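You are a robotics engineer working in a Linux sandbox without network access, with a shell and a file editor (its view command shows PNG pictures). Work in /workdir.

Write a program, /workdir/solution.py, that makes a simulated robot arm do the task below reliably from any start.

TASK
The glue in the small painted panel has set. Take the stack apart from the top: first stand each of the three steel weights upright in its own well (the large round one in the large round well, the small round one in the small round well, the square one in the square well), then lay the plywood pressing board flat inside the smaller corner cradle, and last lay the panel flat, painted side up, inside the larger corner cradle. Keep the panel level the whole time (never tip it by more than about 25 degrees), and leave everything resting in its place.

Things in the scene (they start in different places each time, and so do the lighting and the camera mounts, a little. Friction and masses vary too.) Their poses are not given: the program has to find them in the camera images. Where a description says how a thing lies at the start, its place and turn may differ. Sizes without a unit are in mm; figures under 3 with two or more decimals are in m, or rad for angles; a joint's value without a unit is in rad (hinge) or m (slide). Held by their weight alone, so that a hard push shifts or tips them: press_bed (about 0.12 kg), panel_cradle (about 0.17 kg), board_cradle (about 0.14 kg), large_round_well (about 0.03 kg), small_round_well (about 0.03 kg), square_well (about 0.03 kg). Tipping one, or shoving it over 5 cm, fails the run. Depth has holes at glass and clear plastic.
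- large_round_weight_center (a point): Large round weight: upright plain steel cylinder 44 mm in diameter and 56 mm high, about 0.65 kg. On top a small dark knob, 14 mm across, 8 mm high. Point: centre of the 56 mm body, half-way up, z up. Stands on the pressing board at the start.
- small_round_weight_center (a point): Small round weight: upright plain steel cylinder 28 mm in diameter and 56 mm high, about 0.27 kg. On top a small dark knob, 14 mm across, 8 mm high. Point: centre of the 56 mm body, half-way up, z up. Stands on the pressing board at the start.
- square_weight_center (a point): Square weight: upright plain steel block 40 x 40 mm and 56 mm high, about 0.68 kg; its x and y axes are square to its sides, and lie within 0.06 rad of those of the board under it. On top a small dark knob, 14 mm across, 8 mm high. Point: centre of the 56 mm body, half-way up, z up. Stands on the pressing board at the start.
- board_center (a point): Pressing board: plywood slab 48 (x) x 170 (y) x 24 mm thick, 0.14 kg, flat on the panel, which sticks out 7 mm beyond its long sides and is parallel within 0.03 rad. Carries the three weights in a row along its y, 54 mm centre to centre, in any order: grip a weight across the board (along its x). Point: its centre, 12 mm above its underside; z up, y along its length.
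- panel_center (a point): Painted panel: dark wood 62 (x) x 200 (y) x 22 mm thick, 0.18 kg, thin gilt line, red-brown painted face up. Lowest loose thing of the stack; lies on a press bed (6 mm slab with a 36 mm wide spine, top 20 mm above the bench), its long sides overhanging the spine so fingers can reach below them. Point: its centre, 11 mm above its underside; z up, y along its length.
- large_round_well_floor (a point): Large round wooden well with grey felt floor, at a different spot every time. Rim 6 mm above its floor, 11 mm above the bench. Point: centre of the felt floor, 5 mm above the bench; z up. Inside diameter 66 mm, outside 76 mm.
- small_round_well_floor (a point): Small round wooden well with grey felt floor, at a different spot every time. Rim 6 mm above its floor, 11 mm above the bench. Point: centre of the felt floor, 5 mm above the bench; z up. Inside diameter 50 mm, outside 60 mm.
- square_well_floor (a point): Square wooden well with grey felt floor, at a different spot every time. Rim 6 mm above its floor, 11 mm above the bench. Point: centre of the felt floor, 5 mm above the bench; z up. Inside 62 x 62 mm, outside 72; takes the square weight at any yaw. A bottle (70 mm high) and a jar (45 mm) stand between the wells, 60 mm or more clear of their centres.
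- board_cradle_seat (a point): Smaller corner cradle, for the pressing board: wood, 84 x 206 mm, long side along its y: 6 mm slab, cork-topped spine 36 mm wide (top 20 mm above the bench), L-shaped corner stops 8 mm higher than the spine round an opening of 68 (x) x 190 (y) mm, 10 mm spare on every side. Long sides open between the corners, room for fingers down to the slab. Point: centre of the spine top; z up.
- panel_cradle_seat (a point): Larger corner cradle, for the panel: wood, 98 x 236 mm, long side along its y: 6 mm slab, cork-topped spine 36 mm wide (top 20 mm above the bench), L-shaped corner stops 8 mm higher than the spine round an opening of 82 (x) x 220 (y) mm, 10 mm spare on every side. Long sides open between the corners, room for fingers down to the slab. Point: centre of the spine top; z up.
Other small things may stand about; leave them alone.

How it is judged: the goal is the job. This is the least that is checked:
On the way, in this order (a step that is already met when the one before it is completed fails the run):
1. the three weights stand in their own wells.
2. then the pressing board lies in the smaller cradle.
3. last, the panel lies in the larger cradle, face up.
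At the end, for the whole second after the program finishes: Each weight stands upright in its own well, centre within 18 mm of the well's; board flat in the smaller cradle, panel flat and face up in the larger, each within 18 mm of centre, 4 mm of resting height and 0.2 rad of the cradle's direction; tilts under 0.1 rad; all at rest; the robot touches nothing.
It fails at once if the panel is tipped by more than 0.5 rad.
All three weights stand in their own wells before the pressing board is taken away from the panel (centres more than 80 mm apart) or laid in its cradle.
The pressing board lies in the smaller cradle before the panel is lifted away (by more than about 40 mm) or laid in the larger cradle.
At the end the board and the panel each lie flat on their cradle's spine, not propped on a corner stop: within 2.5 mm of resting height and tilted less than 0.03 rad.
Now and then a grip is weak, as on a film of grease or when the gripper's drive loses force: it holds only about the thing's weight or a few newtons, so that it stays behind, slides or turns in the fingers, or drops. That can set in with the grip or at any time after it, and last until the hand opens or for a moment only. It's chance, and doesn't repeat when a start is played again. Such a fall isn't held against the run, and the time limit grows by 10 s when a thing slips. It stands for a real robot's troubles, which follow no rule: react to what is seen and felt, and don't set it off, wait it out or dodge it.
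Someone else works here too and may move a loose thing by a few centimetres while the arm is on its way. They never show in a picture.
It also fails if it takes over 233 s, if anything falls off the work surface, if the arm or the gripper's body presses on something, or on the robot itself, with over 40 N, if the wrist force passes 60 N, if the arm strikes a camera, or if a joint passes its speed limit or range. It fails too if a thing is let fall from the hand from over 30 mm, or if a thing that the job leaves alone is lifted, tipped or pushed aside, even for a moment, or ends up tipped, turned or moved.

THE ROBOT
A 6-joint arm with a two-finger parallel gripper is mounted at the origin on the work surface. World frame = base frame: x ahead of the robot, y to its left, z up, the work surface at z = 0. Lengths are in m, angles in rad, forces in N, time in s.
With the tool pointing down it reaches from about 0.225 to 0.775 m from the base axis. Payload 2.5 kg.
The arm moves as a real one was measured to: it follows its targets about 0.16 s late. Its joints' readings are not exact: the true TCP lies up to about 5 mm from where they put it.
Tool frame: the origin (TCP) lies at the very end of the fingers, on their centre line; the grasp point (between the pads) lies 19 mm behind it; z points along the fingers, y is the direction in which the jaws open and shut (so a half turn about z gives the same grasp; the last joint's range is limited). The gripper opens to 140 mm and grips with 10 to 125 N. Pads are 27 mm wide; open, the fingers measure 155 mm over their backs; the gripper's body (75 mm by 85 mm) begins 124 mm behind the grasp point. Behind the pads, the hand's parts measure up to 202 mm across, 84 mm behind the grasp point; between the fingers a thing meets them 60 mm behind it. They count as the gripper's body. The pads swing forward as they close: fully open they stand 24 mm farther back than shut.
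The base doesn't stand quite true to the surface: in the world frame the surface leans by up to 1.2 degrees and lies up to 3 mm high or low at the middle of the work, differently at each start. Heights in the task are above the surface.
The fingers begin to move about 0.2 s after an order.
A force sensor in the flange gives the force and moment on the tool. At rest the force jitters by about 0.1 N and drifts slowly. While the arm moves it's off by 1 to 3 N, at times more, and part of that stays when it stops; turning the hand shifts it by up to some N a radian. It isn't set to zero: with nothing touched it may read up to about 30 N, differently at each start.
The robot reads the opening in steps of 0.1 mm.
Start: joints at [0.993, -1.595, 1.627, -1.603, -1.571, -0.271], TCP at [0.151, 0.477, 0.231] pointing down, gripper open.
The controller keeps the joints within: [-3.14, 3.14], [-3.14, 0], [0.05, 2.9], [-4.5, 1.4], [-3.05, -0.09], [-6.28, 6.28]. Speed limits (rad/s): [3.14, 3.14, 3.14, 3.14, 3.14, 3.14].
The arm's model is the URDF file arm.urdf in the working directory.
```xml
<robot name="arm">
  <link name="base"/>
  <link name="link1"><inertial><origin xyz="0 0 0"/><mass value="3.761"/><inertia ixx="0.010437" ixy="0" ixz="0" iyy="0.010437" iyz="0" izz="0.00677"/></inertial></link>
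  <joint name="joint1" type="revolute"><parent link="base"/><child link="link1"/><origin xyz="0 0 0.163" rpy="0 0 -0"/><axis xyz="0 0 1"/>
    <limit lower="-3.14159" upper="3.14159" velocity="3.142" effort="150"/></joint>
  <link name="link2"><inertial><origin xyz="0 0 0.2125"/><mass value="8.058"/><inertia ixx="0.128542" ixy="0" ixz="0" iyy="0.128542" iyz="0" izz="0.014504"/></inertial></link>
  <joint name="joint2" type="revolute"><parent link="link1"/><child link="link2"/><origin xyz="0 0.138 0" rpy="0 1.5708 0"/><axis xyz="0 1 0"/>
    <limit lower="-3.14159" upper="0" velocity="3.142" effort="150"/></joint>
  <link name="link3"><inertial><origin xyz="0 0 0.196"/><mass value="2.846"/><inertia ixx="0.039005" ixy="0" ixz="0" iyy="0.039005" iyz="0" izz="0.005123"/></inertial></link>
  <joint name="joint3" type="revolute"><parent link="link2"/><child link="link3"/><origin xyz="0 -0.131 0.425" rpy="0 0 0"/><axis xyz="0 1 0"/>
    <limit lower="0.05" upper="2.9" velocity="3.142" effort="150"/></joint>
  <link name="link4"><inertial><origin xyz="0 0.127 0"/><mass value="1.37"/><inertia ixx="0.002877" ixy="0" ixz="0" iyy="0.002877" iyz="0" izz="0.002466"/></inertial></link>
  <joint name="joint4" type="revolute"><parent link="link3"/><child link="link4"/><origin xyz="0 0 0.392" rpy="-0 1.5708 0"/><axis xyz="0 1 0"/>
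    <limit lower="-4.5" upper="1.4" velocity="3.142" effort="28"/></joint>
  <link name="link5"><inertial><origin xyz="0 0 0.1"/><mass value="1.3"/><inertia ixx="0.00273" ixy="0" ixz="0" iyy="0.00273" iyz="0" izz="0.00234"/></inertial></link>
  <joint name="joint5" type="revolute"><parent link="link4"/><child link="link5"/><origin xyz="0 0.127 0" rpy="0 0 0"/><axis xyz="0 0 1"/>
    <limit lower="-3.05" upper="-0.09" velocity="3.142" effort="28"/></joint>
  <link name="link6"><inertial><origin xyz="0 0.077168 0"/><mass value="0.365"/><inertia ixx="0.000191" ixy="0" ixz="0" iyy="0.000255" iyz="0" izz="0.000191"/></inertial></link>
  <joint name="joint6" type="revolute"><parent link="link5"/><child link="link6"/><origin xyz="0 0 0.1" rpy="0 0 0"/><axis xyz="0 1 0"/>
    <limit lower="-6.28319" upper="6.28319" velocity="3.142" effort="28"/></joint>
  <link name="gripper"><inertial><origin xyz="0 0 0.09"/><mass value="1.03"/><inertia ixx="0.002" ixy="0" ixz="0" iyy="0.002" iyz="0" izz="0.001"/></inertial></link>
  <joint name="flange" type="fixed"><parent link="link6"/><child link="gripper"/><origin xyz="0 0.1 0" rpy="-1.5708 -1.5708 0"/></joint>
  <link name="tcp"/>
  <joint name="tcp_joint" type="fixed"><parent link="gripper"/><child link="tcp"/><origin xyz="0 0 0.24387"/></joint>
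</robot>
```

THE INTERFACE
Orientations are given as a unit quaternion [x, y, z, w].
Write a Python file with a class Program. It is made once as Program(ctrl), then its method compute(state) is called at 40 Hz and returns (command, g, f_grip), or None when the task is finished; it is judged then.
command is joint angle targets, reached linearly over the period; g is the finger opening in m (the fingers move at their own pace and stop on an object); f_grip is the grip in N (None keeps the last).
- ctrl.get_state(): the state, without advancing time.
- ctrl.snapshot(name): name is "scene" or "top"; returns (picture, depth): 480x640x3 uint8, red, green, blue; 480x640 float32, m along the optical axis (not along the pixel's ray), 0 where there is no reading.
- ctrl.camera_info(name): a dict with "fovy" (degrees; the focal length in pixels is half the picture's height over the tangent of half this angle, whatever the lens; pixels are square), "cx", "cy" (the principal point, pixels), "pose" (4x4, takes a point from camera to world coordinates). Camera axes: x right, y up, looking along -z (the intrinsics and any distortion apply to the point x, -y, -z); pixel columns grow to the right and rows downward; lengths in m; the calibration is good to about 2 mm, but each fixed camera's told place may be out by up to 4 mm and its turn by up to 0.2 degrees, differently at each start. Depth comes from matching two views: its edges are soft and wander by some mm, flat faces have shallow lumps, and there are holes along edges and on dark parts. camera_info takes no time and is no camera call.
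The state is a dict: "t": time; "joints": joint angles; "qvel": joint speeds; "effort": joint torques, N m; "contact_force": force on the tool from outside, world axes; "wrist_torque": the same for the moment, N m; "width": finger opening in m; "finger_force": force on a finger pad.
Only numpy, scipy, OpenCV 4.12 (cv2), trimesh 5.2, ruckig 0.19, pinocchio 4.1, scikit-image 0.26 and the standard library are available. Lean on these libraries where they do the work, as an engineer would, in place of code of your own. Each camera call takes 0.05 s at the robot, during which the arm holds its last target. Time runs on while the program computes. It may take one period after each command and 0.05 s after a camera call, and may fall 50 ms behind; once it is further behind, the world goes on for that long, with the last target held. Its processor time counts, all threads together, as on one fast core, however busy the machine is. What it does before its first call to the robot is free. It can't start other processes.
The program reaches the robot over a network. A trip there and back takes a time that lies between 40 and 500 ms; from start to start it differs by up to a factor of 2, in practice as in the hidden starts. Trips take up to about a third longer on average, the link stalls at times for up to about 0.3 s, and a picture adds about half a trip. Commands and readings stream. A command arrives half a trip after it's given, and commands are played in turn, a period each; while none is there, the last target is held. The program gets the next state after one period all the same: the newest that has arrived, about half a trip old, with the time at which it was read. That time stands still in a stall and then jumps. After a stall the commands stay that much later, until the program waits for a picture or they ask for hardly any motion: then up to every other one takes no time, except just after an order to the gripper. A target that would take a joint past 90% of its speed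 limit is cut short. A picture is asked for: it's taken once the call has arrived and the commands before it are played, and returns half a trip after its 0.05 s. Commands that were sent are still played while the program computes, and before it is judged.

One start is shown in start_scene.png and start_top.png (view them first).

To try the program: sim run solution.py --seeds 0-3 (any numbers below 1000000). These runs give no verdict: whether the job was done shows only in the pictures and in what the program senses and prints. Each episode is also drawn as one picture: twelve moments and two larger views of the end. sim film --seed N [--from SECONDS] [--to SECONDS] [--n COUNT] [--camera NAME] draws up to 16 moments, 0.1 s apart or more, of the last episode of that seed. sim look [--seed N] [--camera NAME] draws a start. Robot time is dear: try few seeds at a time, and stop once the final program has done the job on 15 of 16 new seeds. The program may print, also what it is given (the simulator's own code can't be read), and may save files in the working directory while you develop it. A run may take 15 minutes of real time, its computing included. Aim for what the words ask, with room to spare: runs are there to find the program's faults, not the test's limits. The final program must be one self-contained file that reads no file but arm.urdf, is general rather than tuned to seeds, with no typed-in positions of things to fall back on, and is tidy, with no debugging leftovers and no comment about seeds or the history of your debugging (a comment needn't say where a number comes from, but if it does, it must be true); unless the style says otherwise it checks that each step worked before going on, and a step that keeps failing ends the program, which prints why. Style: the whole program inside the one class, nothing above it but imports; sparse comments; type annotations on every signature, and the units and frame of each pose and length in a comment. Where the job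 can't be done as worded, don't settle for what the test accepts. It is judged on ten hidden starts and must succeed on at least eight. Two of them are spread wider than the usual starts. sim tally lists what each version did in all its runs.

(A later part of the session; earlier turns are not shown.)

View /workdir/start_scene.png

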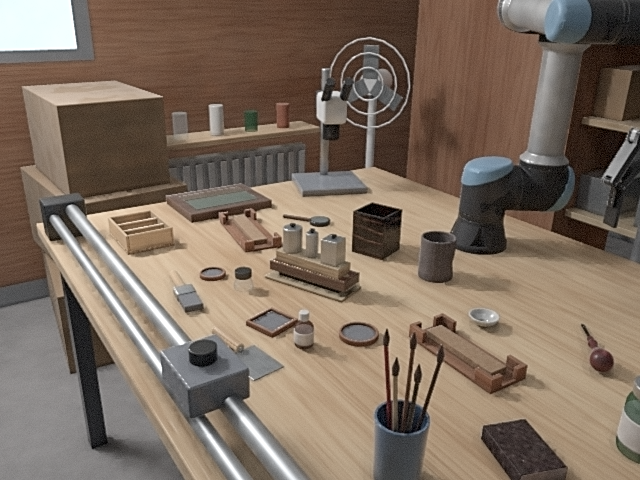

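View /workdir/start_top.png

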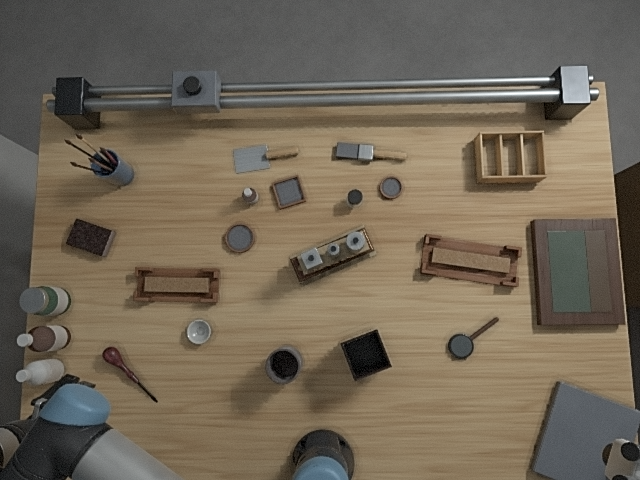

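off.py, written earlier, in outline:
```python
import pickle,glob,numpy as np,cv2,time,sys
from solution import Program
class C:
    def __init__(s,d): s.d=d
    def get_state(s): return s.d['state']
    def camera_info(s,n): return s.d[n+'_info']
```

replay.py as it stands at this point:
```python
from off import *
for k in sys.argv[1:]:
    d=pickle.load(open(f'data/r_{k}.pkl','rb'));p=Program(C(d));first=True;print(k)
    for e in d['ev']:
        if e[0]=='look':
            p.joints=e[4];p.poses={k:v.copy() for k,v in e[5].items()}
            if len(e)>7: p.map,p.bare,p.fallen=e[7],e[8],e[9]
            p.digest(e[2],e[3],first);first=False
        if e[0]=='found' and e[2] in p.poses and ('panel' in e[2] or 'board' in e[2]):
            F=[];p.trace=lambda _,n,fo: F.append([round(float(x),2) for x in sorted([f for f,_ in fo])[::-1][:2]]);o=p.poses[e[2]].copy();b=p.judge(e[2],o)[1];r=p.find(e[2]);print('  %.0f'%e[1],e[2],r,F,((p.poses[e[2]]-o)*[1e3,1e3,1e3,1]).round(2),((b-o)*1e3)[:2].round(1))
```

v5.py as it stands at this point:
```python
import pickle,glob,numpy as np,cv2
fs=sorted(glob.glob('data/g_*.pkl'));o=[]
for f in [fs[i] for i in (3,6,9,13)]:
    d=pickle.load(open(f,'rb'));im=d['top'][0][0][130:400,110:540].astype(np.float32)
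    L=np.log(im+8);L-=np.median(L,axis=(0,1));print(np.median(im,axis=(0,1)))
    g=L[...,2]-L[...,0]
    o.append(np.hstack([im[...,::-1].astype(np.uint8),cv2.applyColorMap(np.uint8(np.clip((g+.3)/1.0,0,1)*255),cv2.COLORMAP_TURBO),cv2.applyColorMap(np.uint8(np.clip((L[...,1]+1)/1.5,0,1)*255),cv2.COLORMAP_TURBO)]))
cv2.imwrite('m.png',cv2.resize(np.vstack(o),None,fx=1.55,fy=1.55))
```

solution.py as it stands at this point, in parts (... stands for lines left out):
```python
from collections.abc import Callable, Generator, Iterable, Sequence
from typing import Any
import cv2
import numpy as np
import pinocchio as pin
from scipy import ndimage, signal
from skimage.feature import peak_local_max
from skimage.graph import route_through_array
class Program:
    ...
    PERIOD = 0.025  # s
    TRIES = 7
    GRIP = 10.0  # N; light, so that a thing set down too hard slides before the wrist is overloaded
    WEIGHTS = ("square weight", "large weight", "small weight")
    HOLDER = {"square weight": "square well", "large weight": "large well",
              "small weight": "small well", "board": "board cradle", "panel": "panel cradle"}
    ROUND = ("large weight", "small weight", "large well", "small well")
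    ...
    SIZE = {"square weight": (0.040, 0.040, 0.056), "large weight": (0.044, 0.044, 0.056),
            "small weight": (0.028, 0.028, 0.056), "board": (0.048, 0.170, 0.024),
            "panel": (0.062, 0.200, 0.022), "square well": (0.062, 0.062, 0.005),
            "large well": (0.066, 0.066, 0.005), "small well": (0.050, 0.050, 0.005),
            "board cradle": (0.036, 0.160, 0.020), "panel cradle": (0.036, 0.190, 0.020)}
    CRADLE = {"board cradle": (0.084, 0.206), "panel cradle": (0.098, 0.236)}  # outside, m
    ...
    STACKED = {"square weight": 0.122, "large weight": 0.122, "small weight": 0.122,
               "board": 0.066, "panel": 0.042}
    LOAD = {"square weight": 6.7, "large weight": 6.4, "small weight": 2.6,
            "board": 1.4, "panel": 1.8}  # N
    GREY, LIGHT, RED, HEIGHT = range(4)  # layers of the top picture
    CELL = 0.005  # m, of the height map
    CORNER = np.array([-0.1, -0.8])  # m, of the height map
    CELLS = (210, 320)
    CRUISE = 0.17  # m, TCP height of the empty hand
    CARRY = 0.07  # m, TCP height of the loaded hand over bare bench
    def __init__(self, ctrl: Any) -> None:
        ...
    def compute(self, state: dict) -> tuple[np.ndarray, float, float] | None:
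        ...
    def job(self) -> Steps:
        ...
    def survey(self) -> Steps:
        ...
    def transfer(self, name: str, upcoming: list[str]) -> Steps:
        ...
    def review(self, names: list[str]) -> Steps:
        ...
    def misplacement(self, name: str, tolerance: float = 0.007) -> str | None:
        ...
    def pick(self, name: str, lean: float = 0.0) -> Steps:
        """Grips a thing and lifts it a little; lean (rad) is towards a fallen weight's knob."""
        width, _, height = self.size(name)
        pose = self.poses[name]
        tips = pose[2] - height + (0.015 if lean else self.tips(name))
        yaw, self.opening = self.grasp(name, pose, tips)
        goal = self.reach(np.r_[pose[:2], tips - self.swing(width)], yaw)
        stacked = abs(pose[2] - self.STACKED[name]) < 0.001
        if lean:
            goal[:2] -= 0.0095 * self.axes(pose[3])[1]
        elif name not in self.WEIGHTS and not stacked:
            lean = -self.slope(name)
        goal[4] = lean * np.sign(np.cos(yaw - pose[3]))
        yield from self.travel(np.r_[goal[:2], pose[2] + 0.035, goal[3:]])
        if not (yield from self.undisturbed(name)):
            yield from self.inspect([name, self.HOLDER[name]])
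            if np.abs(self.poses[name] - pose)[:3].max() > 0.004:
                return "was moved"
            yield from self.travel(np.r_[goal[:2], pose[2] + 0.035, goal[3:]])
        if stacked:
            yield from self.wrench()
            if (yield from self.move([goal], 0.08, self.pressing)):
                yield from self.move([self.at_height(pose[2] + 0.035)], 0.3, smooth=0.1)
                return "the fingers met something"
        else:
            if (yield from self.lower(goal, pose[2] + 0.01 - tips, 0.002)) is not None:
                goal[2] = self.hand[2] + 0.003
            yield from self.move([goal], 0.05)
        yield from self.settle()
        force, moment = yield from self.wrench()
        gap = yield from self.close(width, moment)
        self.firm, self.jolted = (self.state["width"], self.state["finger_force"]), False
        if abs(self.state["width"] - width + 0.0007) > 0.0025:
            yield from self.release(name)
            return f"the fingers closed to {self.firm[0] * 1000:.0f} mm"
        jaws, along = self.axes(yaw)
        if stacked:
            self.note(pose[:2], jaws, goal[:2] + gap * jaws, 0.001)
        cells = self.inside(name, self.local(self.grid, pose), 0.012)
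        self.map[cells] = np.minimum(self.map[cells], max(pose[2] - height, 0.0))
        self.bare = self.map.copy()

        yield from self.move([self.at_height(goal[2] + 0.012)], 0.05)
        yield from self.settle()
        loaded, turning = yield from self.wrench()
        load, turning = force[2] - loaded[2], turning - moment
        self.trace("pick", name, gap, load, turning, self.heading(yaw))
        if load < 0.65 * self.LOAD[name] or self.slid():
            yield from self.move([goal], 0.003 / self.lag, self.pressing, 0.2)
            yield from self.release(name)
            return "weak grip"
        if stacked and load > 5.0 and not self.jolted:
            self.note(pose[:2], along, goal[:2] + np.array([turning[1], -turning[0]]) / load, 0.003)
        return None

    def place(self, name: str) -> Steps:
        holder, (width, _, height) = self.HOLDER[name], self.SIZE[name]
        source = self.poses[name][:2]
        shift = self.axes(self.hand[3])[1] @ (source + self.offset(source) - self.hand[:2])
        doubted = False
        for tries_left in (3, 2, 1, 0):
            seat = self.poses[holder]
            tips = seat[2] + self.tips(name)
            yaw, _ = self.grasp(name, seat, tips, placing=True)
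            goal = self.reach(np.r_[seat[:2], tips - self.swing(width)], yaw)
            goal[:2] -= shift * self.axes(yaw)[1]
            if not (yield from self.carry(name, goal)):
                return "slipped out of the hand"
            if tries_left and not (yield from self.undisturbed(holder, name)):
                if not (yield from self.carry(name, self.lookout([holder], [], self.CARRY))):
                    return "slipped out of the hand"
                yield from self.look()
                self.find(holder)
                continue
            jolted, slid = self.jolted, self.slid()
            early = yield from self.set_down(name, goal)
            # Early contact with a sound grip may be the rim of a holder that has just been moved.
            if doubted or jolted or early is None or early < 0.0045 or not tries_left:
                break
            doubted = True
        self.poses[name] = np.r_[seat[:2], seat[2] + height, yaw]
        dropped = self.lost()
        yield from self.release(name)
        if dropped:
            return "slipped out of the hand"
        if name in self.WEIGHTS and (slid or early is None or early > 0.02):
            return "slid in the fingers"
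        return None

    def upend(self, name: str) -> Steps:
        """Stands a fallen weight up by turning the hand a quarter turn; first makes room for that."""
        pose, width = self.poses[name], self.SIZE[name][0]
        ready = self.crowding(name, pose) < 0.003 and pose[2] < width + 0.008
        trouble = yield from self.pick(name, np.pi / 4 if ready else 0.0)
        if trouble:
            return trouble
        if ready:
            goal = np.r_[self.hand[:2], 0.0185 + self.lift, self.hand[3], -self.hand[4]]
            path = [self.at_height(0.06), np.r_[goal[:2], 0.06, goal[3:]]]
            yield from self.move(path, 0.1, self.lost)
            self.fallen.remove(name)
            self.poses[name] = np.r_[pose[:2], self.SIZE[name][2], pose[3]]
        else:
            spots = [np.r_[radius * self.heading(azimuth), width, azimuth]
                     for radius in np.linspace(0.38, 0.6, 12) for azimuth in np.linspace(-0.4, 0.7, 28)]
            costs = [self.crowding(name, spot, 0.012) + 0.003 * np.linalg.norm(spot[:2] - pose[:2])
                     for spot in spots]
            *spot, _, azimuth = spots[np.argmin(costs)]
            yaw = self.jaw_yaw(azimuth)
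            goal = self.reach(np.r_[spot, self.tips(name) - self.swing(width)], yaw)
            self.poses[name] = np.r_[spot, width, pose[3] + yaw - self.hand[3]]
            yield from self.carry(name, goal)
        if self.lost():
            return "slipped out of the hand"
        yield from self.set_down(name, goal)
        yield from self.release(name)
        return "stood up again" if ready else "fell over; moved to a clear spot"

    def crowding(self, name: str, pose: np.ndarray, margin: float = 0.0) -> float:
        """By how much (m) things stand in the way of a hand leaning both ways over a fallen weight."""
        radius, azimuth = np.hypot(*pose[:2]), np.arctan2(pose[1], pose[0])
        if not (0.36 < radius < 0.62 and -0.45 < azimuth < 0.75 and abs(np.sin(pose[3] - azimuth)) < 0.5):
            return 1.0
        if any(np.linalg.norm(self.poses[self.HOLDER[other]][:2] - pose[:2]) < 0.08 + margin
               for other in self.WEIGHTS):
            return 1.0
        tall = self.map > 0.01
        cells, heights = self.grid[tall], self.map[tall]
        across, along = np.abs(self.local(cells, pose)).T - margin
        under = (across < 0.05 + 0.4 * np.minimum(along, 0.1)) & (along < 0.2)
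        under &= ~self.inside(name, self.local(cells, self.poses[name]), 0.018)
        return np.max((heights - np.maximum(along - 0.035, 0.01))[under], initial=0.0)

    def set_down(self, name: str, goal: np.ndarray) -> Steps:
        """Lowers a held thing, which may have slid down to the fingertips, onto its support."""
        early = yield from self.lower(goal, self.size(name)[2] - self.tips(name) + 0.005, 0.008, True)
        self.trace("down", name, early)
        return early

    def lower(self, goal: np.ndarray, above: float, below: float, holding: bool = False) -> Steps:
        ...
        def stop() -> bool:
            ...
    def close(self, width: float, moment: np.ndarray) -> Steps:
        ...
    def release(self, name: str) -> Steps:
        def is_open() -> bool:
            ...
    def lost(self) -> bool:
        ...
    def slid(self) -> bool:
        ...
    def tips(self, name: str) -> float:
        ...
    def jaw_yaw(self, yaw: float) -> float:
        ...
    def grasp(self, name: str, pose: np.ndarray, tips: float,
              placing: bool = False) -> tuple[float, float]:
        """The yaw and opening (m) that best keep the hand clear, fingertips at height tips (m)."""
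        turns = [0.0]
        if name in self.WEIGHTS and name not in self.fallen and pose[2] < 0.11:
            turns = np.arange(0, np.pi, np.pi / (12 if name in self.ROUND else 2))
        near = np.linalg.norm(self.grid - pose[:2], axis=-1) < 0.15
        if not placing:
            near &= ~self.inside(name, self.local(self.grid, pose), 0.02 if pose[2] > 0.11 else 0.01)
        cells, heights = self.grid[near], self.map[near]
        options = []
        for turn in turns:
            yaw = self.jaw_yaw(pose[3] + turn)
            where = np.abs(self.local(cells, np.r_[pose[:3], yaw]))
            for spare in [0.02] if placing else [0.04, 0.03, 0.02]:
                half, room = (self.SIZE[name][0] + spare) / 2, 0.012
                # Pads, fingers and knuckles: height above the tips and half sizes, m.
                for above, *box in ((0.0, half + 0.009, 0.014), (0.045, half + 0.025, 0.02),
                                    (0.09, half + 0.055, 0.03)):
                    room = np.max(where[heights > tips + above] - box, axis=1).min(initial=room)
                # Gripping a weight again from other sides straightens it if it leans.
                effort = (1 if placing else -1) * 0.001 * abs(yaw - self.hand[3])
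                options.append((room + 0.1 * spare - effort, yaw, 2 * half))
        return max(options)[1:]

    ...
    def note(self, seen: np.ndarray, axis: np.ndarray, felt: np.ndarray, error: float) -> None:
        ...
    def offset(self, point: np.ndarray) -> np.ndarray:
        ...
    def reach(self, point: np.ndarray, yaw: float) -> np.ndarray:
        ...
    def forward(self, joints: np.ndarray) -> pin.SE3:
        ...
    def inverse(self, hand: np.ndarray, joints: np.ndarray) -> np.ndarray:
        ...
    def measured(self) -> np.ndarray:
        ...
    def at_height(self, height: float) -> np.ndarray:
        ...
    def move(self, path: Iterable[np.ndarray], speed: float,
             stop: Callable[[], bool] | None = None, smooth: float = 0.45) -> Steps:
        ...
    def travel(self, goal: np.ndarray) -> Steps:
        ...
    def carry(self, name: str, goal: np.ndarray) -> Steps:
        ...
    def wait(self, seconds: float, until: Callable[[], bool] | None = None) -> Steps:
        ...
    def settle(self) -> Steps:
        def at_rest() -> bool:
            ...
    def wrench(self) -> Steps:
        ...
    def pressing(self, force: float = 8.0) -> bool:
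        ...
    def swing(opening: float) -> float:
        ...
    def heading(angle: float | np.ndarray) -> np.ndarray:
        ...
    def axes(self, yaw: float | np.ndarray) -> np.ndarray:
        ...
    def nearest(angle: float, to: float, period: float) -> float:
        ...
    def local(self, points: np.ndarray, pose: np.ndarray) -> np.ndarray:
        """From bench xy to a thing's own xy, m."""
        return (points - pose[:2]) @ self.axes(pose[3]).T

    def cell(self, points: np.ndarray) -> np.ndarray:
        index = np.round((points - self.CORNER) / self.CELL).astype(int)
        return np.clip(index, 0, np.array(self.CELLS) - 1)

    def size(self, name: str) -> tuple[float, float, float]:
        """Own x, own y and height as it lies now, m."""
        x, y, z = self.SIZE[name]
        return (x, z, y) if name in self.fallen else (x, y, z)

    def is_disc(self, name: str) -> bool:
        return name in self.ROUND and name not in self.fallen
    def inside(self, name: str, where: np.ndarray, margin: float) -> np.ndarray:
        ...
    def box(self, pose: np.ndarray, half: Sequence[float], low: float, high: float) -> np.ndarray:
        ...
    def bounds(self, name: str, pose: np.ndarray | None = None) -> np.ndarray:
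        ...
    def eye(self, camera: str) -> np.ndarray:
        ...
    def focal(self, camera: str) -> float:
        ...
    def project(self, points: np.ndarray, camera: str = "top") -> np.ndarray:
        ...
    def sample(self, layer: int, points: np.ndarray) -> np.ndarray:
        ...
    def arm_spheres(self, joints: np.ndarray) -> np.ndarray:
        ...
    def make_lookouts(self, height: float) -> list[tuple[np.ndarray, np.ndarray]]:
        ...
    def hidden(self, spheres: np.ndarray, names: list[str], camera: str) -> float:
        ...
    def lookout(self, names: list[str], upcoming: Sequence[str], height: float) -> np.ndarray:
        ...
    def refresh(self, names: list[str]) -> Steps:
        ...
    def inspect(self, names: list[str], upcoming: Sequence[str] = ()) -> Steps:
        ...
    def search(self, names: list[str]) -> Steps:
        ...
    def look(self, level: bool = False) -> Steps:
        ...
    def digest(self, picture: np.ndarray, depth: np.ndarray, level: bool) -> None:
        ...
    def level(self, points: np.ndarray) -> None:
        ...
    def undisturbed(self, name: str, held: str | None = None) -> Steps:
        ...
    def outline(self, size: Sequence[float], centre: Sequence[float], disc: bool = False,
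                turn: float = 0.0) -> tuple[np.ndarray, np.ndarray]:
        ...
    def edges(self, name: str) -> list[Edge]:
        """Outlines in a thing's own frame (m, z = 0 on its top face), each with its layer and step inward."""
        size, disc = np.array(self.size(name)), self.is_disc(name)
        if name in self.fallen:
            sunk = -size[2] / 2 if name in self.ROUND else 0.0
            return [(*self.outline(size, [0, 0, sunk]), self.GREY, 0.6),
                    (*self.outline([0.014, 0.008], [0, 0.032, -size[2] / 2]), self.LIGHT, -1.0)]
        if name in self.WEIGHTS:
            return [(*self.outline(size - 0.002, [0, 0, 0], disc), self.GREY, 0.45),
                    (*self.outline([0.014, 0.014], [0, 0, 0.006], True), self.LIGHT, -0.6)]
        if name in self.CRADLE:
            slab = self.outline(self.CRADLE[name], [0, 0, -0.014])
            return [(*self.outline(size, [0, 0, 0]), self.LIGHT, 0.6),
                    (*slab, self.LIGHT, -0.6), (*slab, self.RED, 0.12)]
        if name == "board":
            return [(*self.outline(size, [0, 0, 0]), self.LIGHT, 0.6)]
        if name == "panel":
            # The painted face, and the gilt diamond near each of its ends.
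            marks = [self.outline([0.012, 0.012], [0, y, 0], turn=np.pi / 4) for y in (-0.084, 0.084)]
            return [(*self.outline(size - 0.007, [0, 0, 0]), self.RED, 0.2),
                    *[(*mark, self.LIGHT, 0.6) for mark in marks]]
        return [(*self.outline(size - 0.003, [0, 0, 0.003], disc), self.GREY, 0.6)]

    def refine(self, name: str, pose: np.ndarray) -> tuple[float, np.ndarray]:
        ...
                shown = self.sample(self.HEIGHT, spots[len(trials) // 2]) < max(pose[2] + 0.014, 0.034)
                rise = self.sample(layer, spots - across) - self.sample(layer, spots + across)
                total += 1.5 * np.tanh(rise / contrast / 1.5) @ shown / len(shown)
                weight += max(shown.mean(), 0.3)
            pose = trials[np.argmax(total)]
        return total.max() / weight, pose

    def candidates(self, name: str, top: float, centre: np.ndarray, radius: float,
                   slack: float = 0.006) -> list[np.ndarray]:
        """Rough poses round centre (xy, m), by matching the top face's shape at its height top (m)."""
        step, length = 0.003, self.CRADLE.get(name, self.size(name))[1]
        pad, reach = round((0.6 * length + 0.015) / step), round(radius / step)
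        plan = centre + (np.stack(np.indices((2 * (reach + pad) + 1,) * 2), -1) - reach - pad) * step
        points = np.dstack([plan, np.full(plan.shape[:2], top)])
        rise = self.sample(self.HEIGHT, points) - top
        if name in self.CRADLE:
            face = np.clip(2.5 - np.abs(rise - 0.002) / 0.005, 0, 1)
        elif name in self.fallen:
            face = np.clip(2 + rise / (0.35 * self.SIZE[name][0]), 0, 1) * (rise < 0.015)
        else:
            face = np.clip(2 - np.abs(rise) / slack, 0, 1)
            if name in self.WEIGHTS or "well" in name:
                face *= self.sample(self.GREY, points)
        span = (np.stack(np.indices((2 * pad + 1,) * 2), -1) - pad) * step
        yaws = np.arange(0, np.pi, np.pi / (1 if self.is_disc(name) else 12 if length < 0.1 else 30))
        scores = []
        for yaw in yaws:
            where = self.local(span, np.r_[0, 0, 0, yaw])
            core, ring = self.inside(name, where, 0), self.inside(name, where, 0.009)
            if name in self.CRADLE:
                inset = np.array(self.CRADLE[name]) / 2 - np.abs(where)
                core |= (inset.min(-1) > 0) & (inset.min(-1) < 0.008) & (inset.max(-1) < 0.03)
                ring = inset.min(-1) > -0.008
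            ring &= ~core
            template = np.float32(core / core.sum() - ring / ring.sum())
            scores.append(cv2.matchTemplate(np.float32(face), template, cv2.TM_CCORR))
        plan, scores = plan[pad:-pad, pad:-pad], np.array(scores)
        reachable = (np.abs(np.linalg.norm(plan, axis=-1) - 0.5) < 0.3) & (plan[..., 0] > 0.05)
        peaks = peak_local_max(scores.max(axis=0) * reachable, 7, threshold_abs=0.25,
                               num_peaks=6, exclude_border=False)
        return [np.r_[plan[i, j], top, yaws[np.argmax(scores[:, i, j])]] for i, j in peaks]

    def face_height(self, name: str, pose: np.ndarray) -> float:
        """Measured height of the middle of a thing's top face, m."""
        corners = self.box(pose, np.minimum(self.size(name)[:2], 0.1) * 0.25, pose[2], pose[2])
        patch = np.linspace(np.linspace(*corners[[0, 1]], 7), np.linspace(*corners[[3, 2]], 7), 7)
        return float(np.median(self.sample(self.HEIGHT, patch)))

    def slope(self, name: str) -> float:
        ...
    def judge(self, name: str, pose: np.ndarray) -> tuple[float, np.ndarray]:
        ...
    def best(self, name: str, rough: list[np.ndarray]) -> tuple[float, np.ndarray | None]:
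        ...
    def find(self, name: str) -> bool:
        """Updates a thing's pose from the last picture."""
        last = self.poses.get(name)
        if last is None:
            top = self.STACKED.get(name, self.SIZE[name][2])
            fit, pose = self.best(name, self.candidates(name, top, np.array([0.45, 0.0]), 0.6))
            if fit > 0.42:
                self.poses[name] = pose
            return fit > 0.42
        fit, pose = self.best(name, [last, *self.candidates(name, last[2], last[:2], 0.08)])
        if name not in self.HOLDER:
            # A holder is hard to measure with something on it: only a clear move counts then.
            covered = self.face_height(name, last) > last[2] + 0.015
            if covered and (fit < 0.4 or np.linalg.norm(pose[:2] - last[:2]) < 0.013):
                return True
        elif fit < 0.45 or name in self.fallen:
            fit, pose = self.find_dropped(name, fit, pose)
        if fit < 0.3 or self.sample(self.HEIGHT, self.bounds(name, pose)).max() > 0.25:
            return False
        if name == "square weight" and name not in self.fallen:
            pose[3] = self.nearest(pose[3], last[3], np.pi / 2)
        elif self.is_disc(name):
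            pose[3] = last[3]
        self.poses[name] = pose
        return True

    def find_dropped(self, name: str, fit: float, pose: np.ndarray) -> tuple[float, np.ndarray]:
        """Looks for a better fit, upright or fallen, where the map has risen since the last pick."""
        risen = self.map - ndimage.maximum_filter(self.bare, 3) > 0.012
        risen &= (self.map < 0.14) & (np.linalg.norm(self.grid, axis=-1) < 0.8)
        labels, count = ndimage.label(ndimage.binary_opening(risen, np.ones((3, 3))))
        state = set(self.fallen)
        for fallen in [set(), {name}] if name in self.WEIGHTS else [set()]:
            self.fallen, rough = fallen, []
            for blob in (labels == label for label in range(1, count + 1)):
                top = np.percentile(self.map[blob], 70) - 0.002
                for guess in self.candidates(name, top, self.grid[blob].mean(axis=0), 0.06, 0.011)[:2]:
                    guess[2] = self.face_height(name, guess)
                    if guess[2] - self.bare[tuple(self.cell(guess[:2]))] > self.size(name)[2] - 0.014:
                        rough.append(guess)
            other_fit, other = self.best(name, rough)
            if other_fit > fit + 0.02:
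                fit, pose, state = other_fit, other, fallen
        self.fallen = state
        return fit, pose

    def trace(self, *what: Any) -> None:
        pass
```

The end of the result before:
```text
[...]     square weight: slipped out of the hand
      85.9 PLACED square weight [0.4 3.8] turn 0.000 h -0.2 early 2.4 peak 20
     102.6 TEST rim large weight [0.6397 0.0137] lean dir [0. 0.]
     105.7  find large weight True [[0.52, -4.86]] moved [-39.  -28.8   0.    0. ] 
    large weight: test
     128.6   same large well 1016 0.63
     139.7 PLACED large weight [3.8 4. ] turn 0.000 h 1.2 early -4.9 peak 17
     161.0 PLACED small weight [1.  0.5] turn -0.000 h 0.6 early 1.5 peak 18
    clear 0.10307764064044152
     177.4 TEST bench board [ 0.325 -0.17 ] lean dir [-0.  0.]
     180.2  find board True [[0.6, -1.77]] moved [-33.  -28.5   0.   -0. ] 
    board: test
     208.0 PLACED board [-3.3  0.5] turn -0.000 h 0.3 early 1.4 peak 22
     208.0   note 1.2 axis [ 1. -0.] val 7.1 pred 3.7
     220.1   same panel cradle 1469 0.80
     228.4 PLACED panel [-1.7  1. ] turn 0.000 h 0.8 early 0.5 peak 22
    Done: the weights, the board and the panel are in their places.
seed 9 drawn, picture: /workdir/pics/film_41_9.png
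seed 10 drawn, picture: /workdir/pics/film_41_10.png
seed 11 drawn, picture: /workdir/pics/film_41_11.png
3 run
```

```bash
cd /workdir; cat > v11.py <<'E'
from off import *
def load(k,t):
    d=pickle.load(open(f'data/r_{k}.pkl','rb'));p=Program(C(d));L=[e for e in d['ev'] if e[0]=='look'];p.digest(L[0][2],L[0][3],True)
    e=min(L,key=lambda e:abs(e[1]-t));p.joints=e[4];p.poses={k:v.copy() for k,v in e[5].items()};p.map,p.bare,p.fallen=e[7],e[8],e[9];p.digest(e[2],e[3],False);p.trace=lambda _,n,fo:print('   ',n,[(round(float(f),2),q) for f,q in fo]);return p,e
if __name__=='__main__':
  rows=[]
  for k,t,n in (('3017582',88,'board'),('3118129',179.5,'board'),('3670296',82,'large weight'),('3670296',194.5,'small weight')):
    p,e=load(k,t);print(p.find(n),p.poses[n]);c=p.poses[n]
    if 'large' in n:
        print('crowd',p.crowding(n,c),sorted(p.crowding(n,np.r_[r*p.heading(a),.04,a],.012) for r in np.linspace(.38,.6,12) for a in np.linspace(-.4,.7,28))[:5])
    g=np.stack(np.meshgrid(np.arange(-.1,.1,.0007),np.arange(-.16,.16,.0007),indexing='ij'),-1)+c[:2];P=p.project(np.dstack([g,np.full(g.shape[:2],.03)]))
    r=lambda im:cv2.remap(im,P,None,cv2.INTER_CUBIC)
    cm=lambda a:cv2.applyColorMap(np.uint8(np.clip(a,0,1)*255),cv2.COLORMAP_TURBO)
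    rows.append(np.hstack([r(e[2][...,::-1].copy()),cm((r(p.layers[2])+.1)/.3),cm((r(p.layers[3]))/.08),cm(p.map[tuple(np.moveaxis(p.cell(g),-1,0))]/.08)]))
  cv2.imwrite('m.png',np.vstack(rows))
E
python v11.py
```

View /workdir/m.png

```text
    board [(-1.81, array([ 0.448, -0.12 ,  0.024, -0.225])), (-0.07, array([ 0.492, -0.045,  0.024,  2.185]))]
    board [(0.2, array([ 0.425, -0.156,  0.071,  2.878]))]
False [ 0.458 -0.117  0.024 -0.278]
    board [(-1.77, array([ 0.364, -0.137,  0.024, -0.004])), (0.6, array([ 0.322, -0.169,  0.024,  0.054]))]
True [ 0.322 -0.169  0.024  0.054]
    large weight [(0.46, array([0.314, 0.207, 0.044, 3.773])), (0.3, array([0.322, 0.214, 0.044, 0.47 ])), (0.3, array([0.324, 0.215, 0.044, 6.815])), (0.46, array([0.314, 0.207, 0.044, 3.776]))]
    large weight []
    large weight [(0.3, array([0.322, 0.215, 0.042, 0.474])), (0.46, array([0.315, 0.208, 0.042, 3.747]))]
True [0.314 0.207 0.044 3.776]
crowd 0.0061929279565811155 [np.float64(0.005253344417076269), np.float64(0.005253344417076269), np.float64(0.005253344417076297), np.float64(0.007627213150262832), np.float64(0.007627213150262832)]
    small weight [(-4.85, array([ 0.666,  0.3  ,  0.056, -0.288])), (0.38, array([0.628, 0.266, 0.056, 0.   ]))]
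    small weight [(0.56, array([0.626, 0.263, 0.065, 0.   ]))]
    small weight [(0.2, array([0.62 , 0.264, 0.058, 1.903])), (-0.55, array([0.629, 0.266, 0.044, 1.774])), (-4.11, array([0.608, 0.256, 0.058, 4.462])), (-1.25, array([0.63 , 0.254, 0.044, 4.43 ]))]
True [ 0.626  0.263  0.065 -0.288]
```

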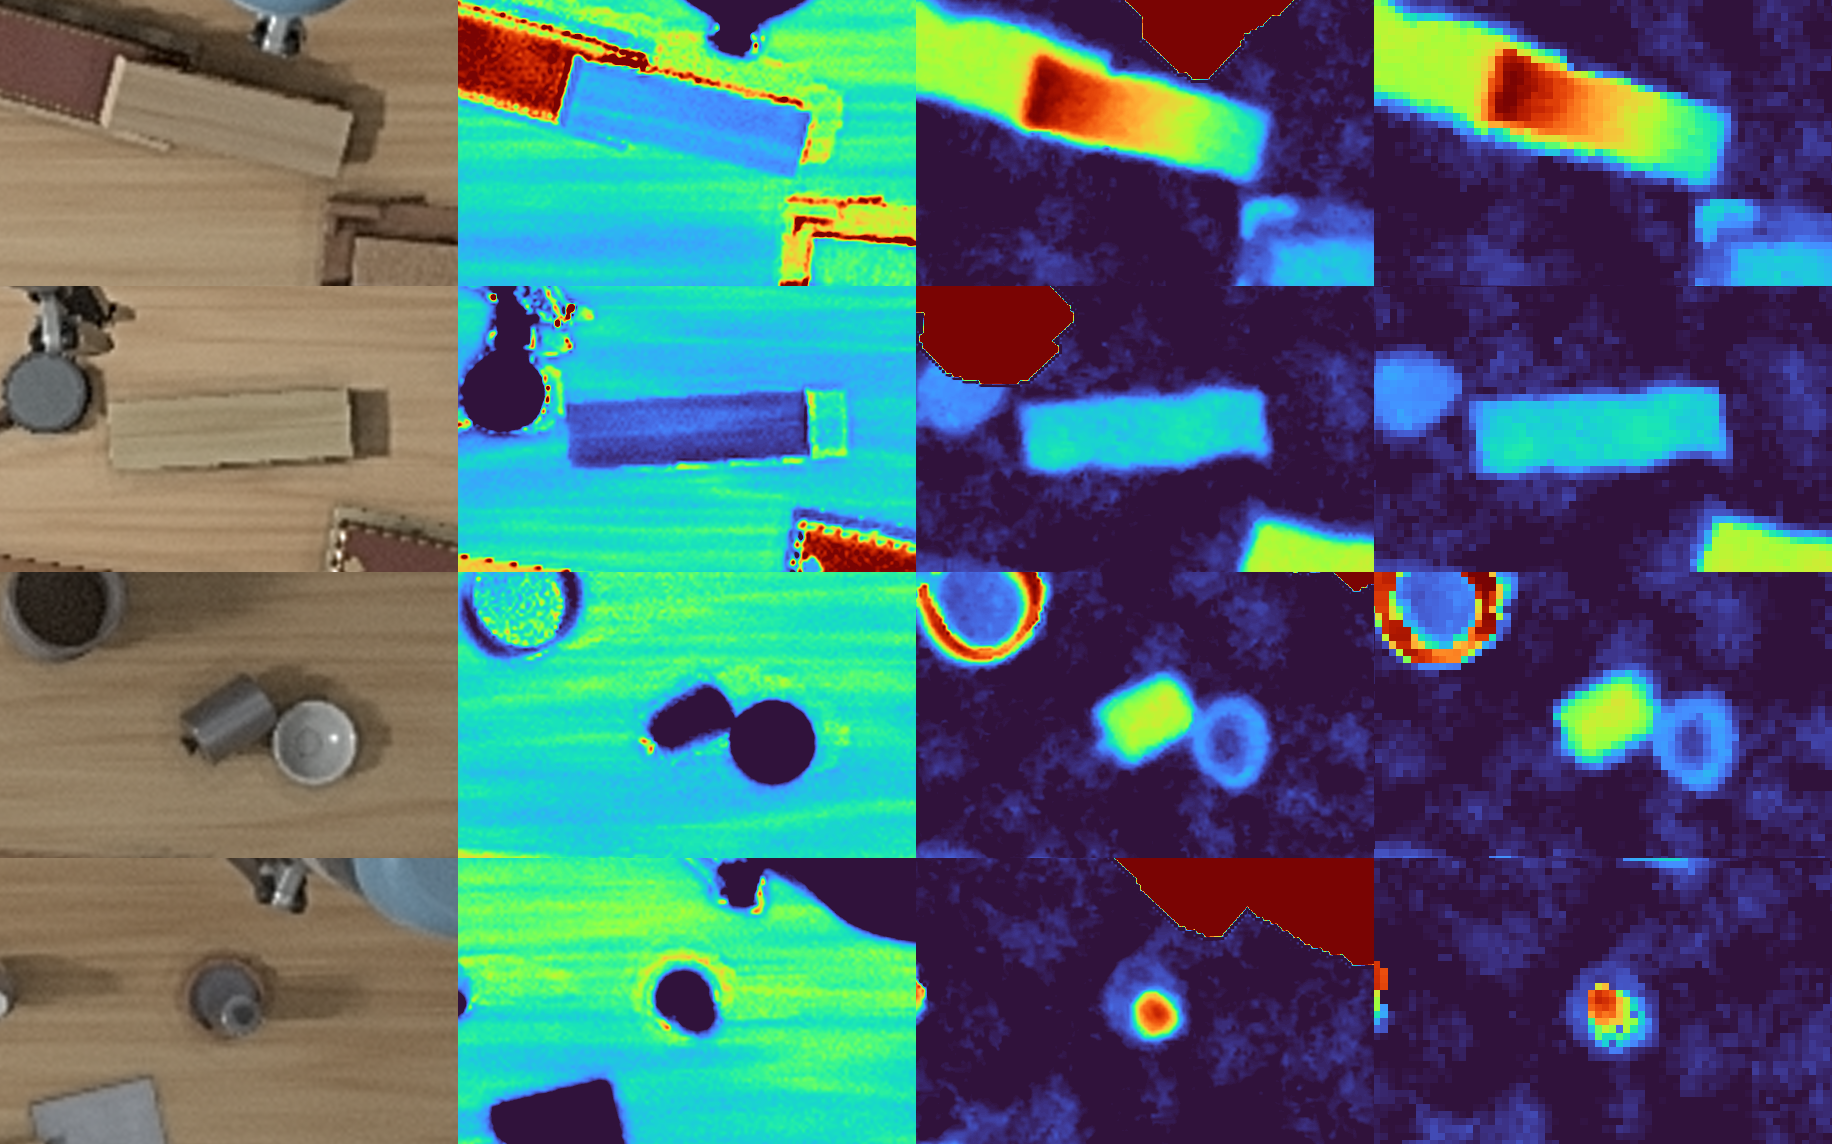

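```bash
cd /workdir; python - <<'E'
s=open('solution.py').read()
def R(a,b):
    global s
    assert s.count(a)==1,(a,s.count(a)); s=s.replace(a,b)
def between(a,b,new):
    global s
    i=s.index(a); j=s.index(b,i); s=s[:i]+new+s[j:]
between("    def crowding(","    def set_down(",'''    def leaning_room(self, spots: np.ndarray) -> np.ndarray:
        """For each pose of a fallen weight, the room (m, capped) for a hand leaning both ways."""
        tall = (self.bare > 0.011) & (np.linalg.norm(self.grid - [0.45, 0.1], axis=-1) < 0.62)
        cells, heights = self.grid[tall], self.bare[tall]
        wells = np.array([self.poses[self.HOLDER[name]][:2] for name in self.WEIGHTS])
        rooms = []
        for spot in spots:
            radius, azimuth = np.hypot(*spot[:2]), np.arctan2(spot[1], spot[0])
            across, along = np.abs(self.local(cells, spot)).T
            clear = np.maximum(across - 0.05 - 0.4 * np.minimum(along, 0.1), along - heights - 0.035)
            # Elsewhere the leaning wrist is out of reach, or swings over the ends of the bench.
            handy = 0.35 < radius < 0.67 and -0.45 < azimuth < 0.9 and abs(np.sin(spot[3] - azimuth)) < 0.5
            rooms.append(min(clear.min(initial=0.025), np.linalg.norm(wells - spot[:2], axis=1).min() - 0.08)
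                         if handy else -1.0)
        return np.array(rooms)

''')
between("        ready = self.crowding","        trouble = yield from self.pick(name, np.pi",'''        spots = np.array([np.r_[radius * self.heading(azimuth), width, azimuth + turn]
                          for radius in np.linspace(0.37, 0.65, 15)
                          for azimuth in np.linspace(-0.4, 0.85, 32) for turn in (-0.3, 0.3)])
        ready = self.leaning_room(pose[None])[0] > -0.003 and pose[2] < width + 0.008
        rooms = np.zeros(1) if ready else self.leaning_room(spots)
        if not ready and rooms.max() < 0.003:
            raise RuntimeError(f"no room to stand the {name} up")
''')
between("            spots = [np.r_[radius","            goal = self.reach(np.r_[spot",'''            *spot, _, yaw = spots[np.argmax(rooms - 0.02 * np.linalg.norm(spots[:, :2] - pose[:2], axis=1))]
            yaw = self.jaw_yaw(yaw)
''')
R("yaw, self.opening = self.grasp(name, pose, tips)","yaw, self.opening, room = self.grasp(name, pose, tips)")
R("yaw, _ = self.grasp(","yaw, _, _ = self.grasp(")
between("        if stacked:\n            yield from self.wrench()","        yield from self.settle()\n        force, moment",'''        # The stretch (m) to be felt down slowly, where the fingers may meet something.
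        doubtful = 0.006 if name in self.fallen else 0.0
        if room < 0.003 and not stacked:
            doubtful = pose[2] + 0.005 - tips
        yield from self.wrench()
        if (yield from self.move([goal + [0, 0, doubtful, 0, 0]], 0.08, self.pressing)):
            yield from self.move([self.at_height(pose[2] + 0.035)], 0.3, smooth=0.1)
            return "the fingers met something"
        if doubtful and (yield from self.lower(goal, doubtful, 0.0)) is not None:
            goal[2] = self.hand[2] + 0.003
            yield from self.move([goal], 0.05)
''')
R('''-> tuple[float, float]:
        """The yaw and opening (m) that best keep the hand clear, fingertips at height tips (m)."""''','''-> tuple[float, float, float]:
        """Yaw, opening (m) and room left (m) of the clearest grasp, fingertips at height tips (m)."""''')
between("        near = np.linalg.norm(self.grid - pose[:2], axis=-1) < 0.15","        options = []",'''        near = np.linalg.norm(self.grid - pose[:2], axis=-1) < 0.15
        cells, heights = self.grid[near], self.map[near]
        if not placing:
            own = self.inside(name, self.local(cells, pose), 0.02)
            beneath = self.bare[near] * (abs(pose[2] - self.STACKED[name]) > 0.001)
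            heights = np.where(own, np.minimum(heights, beneath), heights)
''')
R("where[heights > tips + above]","where[heights > max(tips + above, 0.011)]")
R("yaw, 2 * half))","yaw, 2 * half, room))")
R("        doubted = False\n","        doubted = abs(self.poses[name][2] - self.STACKED[name]) > 0.001\n")
R('''self.LIGHT, 0.6)]
        if name == "panel":''','''self.LIGHT, 0.6),
                    (*self.outline(size, [0, 0, 0]), self.RED, -0.12)]
        if name == "panel":''')
R("covered = self.face_height(name, last) > last[2] + 0.015","covered = self.face_height(name, last, 85) > last[2] + 0.015")
R('''pose: np.ndarray) -> float:
        """Measured height of the middle of a thing's top face, m."""''','''pose: np.ndarray, percentile: float = 50) -> float:
        """Measured height of the middle of a thing's top face, m."""''')
R("float(np.median(self.sample(self.HEIGHT, patch)))","float(np.percentile(self.sample(self.HEIGHT, patch), percentile))")
R('''        state = set(self.fallen)
''','''        blobs = [labels == label for label in range(1, count + 1)]
        state = set(self.fallen)
''')
R("for blob in (labels == label for label in range(1, count + 1)):","for blob in blobs:")
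R("self.grid[blob].mean(axis=0), 0.06, 0.011)","self.grid[blob].mean(axis=0), 0.06)")
R("radius: float,\n                   slack: float = 0.006) ->","radius: float) ->")
R("np.abs(rise) / slack","np.abs(rise) / 0.006")
R('''        self.fallen = state
''','''        self.fallen = state
        if fit < 0.45 and name not in self.WEIGHTS:
            # A slab that lies aslant matches no level outline, but the risen patch has its size.
            for blob in blobs:
                centre, sides, angle = cv2.minAreaRect(np.float32(self.grid[blob]))
                if np.all(np.abs(np.sort(sides) - self.SIZE[name][:2]) < 0.02):
                    yaw = np.radians(angle) + (np.pi / 2 if sides[0] > sides[1] else 0)
                    pose = np.r_[centre, np.median(self.map[blob]), yaw]
                    return 0.45, np.r_[centre, self.face_height(name, pose), yaw]
''')
open('solution.py','w').write(s)
E
cat > v12.py <<'E'
from v11 import *
for k,t,n in (('3017582',88,'board'),('3118129',179.5,'board')):
    p,e=load(k,t);print(p.find(n),p.poses[n],p.slope(n),p.grasp(n,p.poses[n],p.poses[n][2]-.015))
for k,t,n in (('3670296',50.5,'large weight'),('3391325',79.5,'small weight'),('3118129',25,'square weight'),('3118129',105,'large weight')):
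    p,e=load(k,t);p.trace=lambda *a:0;p.find(n);print(n,p.grasp(n,p.poses[n],p.poses[n][2]-p.size(n)[2]+p.tips(n)))
for f in sorted(glob.glob('data/g_*.pkl')):
    d=pickle.load(open(f,'rb'));p=Program(C(d));p.digest(*d['top'][0],True);[p.find(n) for n in p.HOLDER.values()];p.bare=p.map
    sp=np.array([np.r_[r*p.heading(a),.04,a+t] for r in np.linspace(.37,.65,15) for a in np.linspace(-.4,.85,32) for t in(-.3,.3)]);t=time.time();r=p.leaning_room(sp);print(round(r.max(),3),(r>.02).sum(),sp[r.argmax()],round(time.time()-t,2))
E
python v12.py; python replay.py 3695197 3391325 3168420 3628770| grep 'board True'
```

```text
    board [(-1.82, array([ 0.448, -0.12 ,  0.024, -0.225])), (-0.07, array([ 0.492, -0.044,  0.024,  2.174]))]
    board [(0.23, array([ 0.426, -0.162,  0.071,  2.937]))]
True [ 0.441 -0.116  0.053  2.863] 0.3631982844885685 (np.float64(-0.2783000675971712), 0.088, np.float64(0.012))
    board [(-1.78, array([ 0.363, -0.136,  0.024, -0.011])), (0.55, array([ 0.322, -0.169,  0.024,  0.054]))]
True [ 0.322 -0.169  0.024  0.054] 0.0 (np.float64(0.054131519825542124), 0.088, np.float64(0.012))
large weight (np.float64(-1.6922248982234684), 0.08399999999999999, np.float64(0.012))
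small weight (np.float64(-0.32002734702687086), 0.068, np.float64(0.012))
square weight (np.float64(-1.5107963267948965), 0.08, np.float64(0.012))
large weight (np.float64(-1.7614053287589067), 0.08399999999999999, np.float64(0.012))
0.025 75 [0.37  0.016 0.04  0.344] 0.07
0.015 0 [0.562 0.327 0.04  0.827] 0.08
0.025 7 [0.244 0.278 0.04  1.15 ] 0.08
0.025 8 [ 0.58  -0.245  0.04  -0.1  ] 0.07
0.021 1 [ 0.63  -0.023  0.04  -0.337] 0.08
0.025 39 [0.504 0.267 0.04  0.787] 0.08
0.025 5 [0.502 0.413 0.04  0.989] 0.08
0.025 27 [0.337 0.383 0.04  0.55 ] 0.08
0.025 6 [0.379 0.398 0.04  1.11 ] 0.08
0.025 104 [ 0.363 -0.073  0.04   0.102] 0.08
0.025 62 [ 0.359  0.09   0.04  -0.055] 0.08
0.025 5 [0.323 0.368 0.04  1.15 ] 0.07
0.025 13 [0.352 0.369 0.04  1.11 ] 0.08
0.025 23 [ 0.369 -0.029  0.04  -0.377] 0.08
0.025 6 [ 0.341 -0.144  0.04  -0.7  ] 0.08
0.025 9 [0.486 0.4   0.04  0.989] 0.09
  65 board True [[0.9, 0.9]] [ 0.   -0.5   0.   -0.01] [ 0.  -0.5]
  83 board True [[0.85, 0.85]] [-0.5 -1.5  0.   0. ] [-0.5 -1.5]
  158 board True [[1.13, 1.13]] [0.5 0.5 0.  0. ] [0.5 0.5]
  169 board True [[1.09, 0.87]] [12.3  3.9  0.   0. ] [10.2  3.9]
  186 board True [[1.11, 1.1]] [-0.2   0.8   0.    3.13] [-0.3  0.8]
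  207 board True [[1.06, 1.06]] [-0.3  0.   0.  -0. ] [-0.3  0. ]
  87 board True [[0.8, 0.8]] [-0.8   0.2   0.   -0.01] [-0.8  0.3]
  108 board True [[1.03, 1.03]] [-0.8  -1.5   0.   -0.01] [-0.8 -1.5]
  114 board True [[0.94, 0.94]] [ 0.3 -0.9  0.  -0. ] [ 0.3 -0.9]
```

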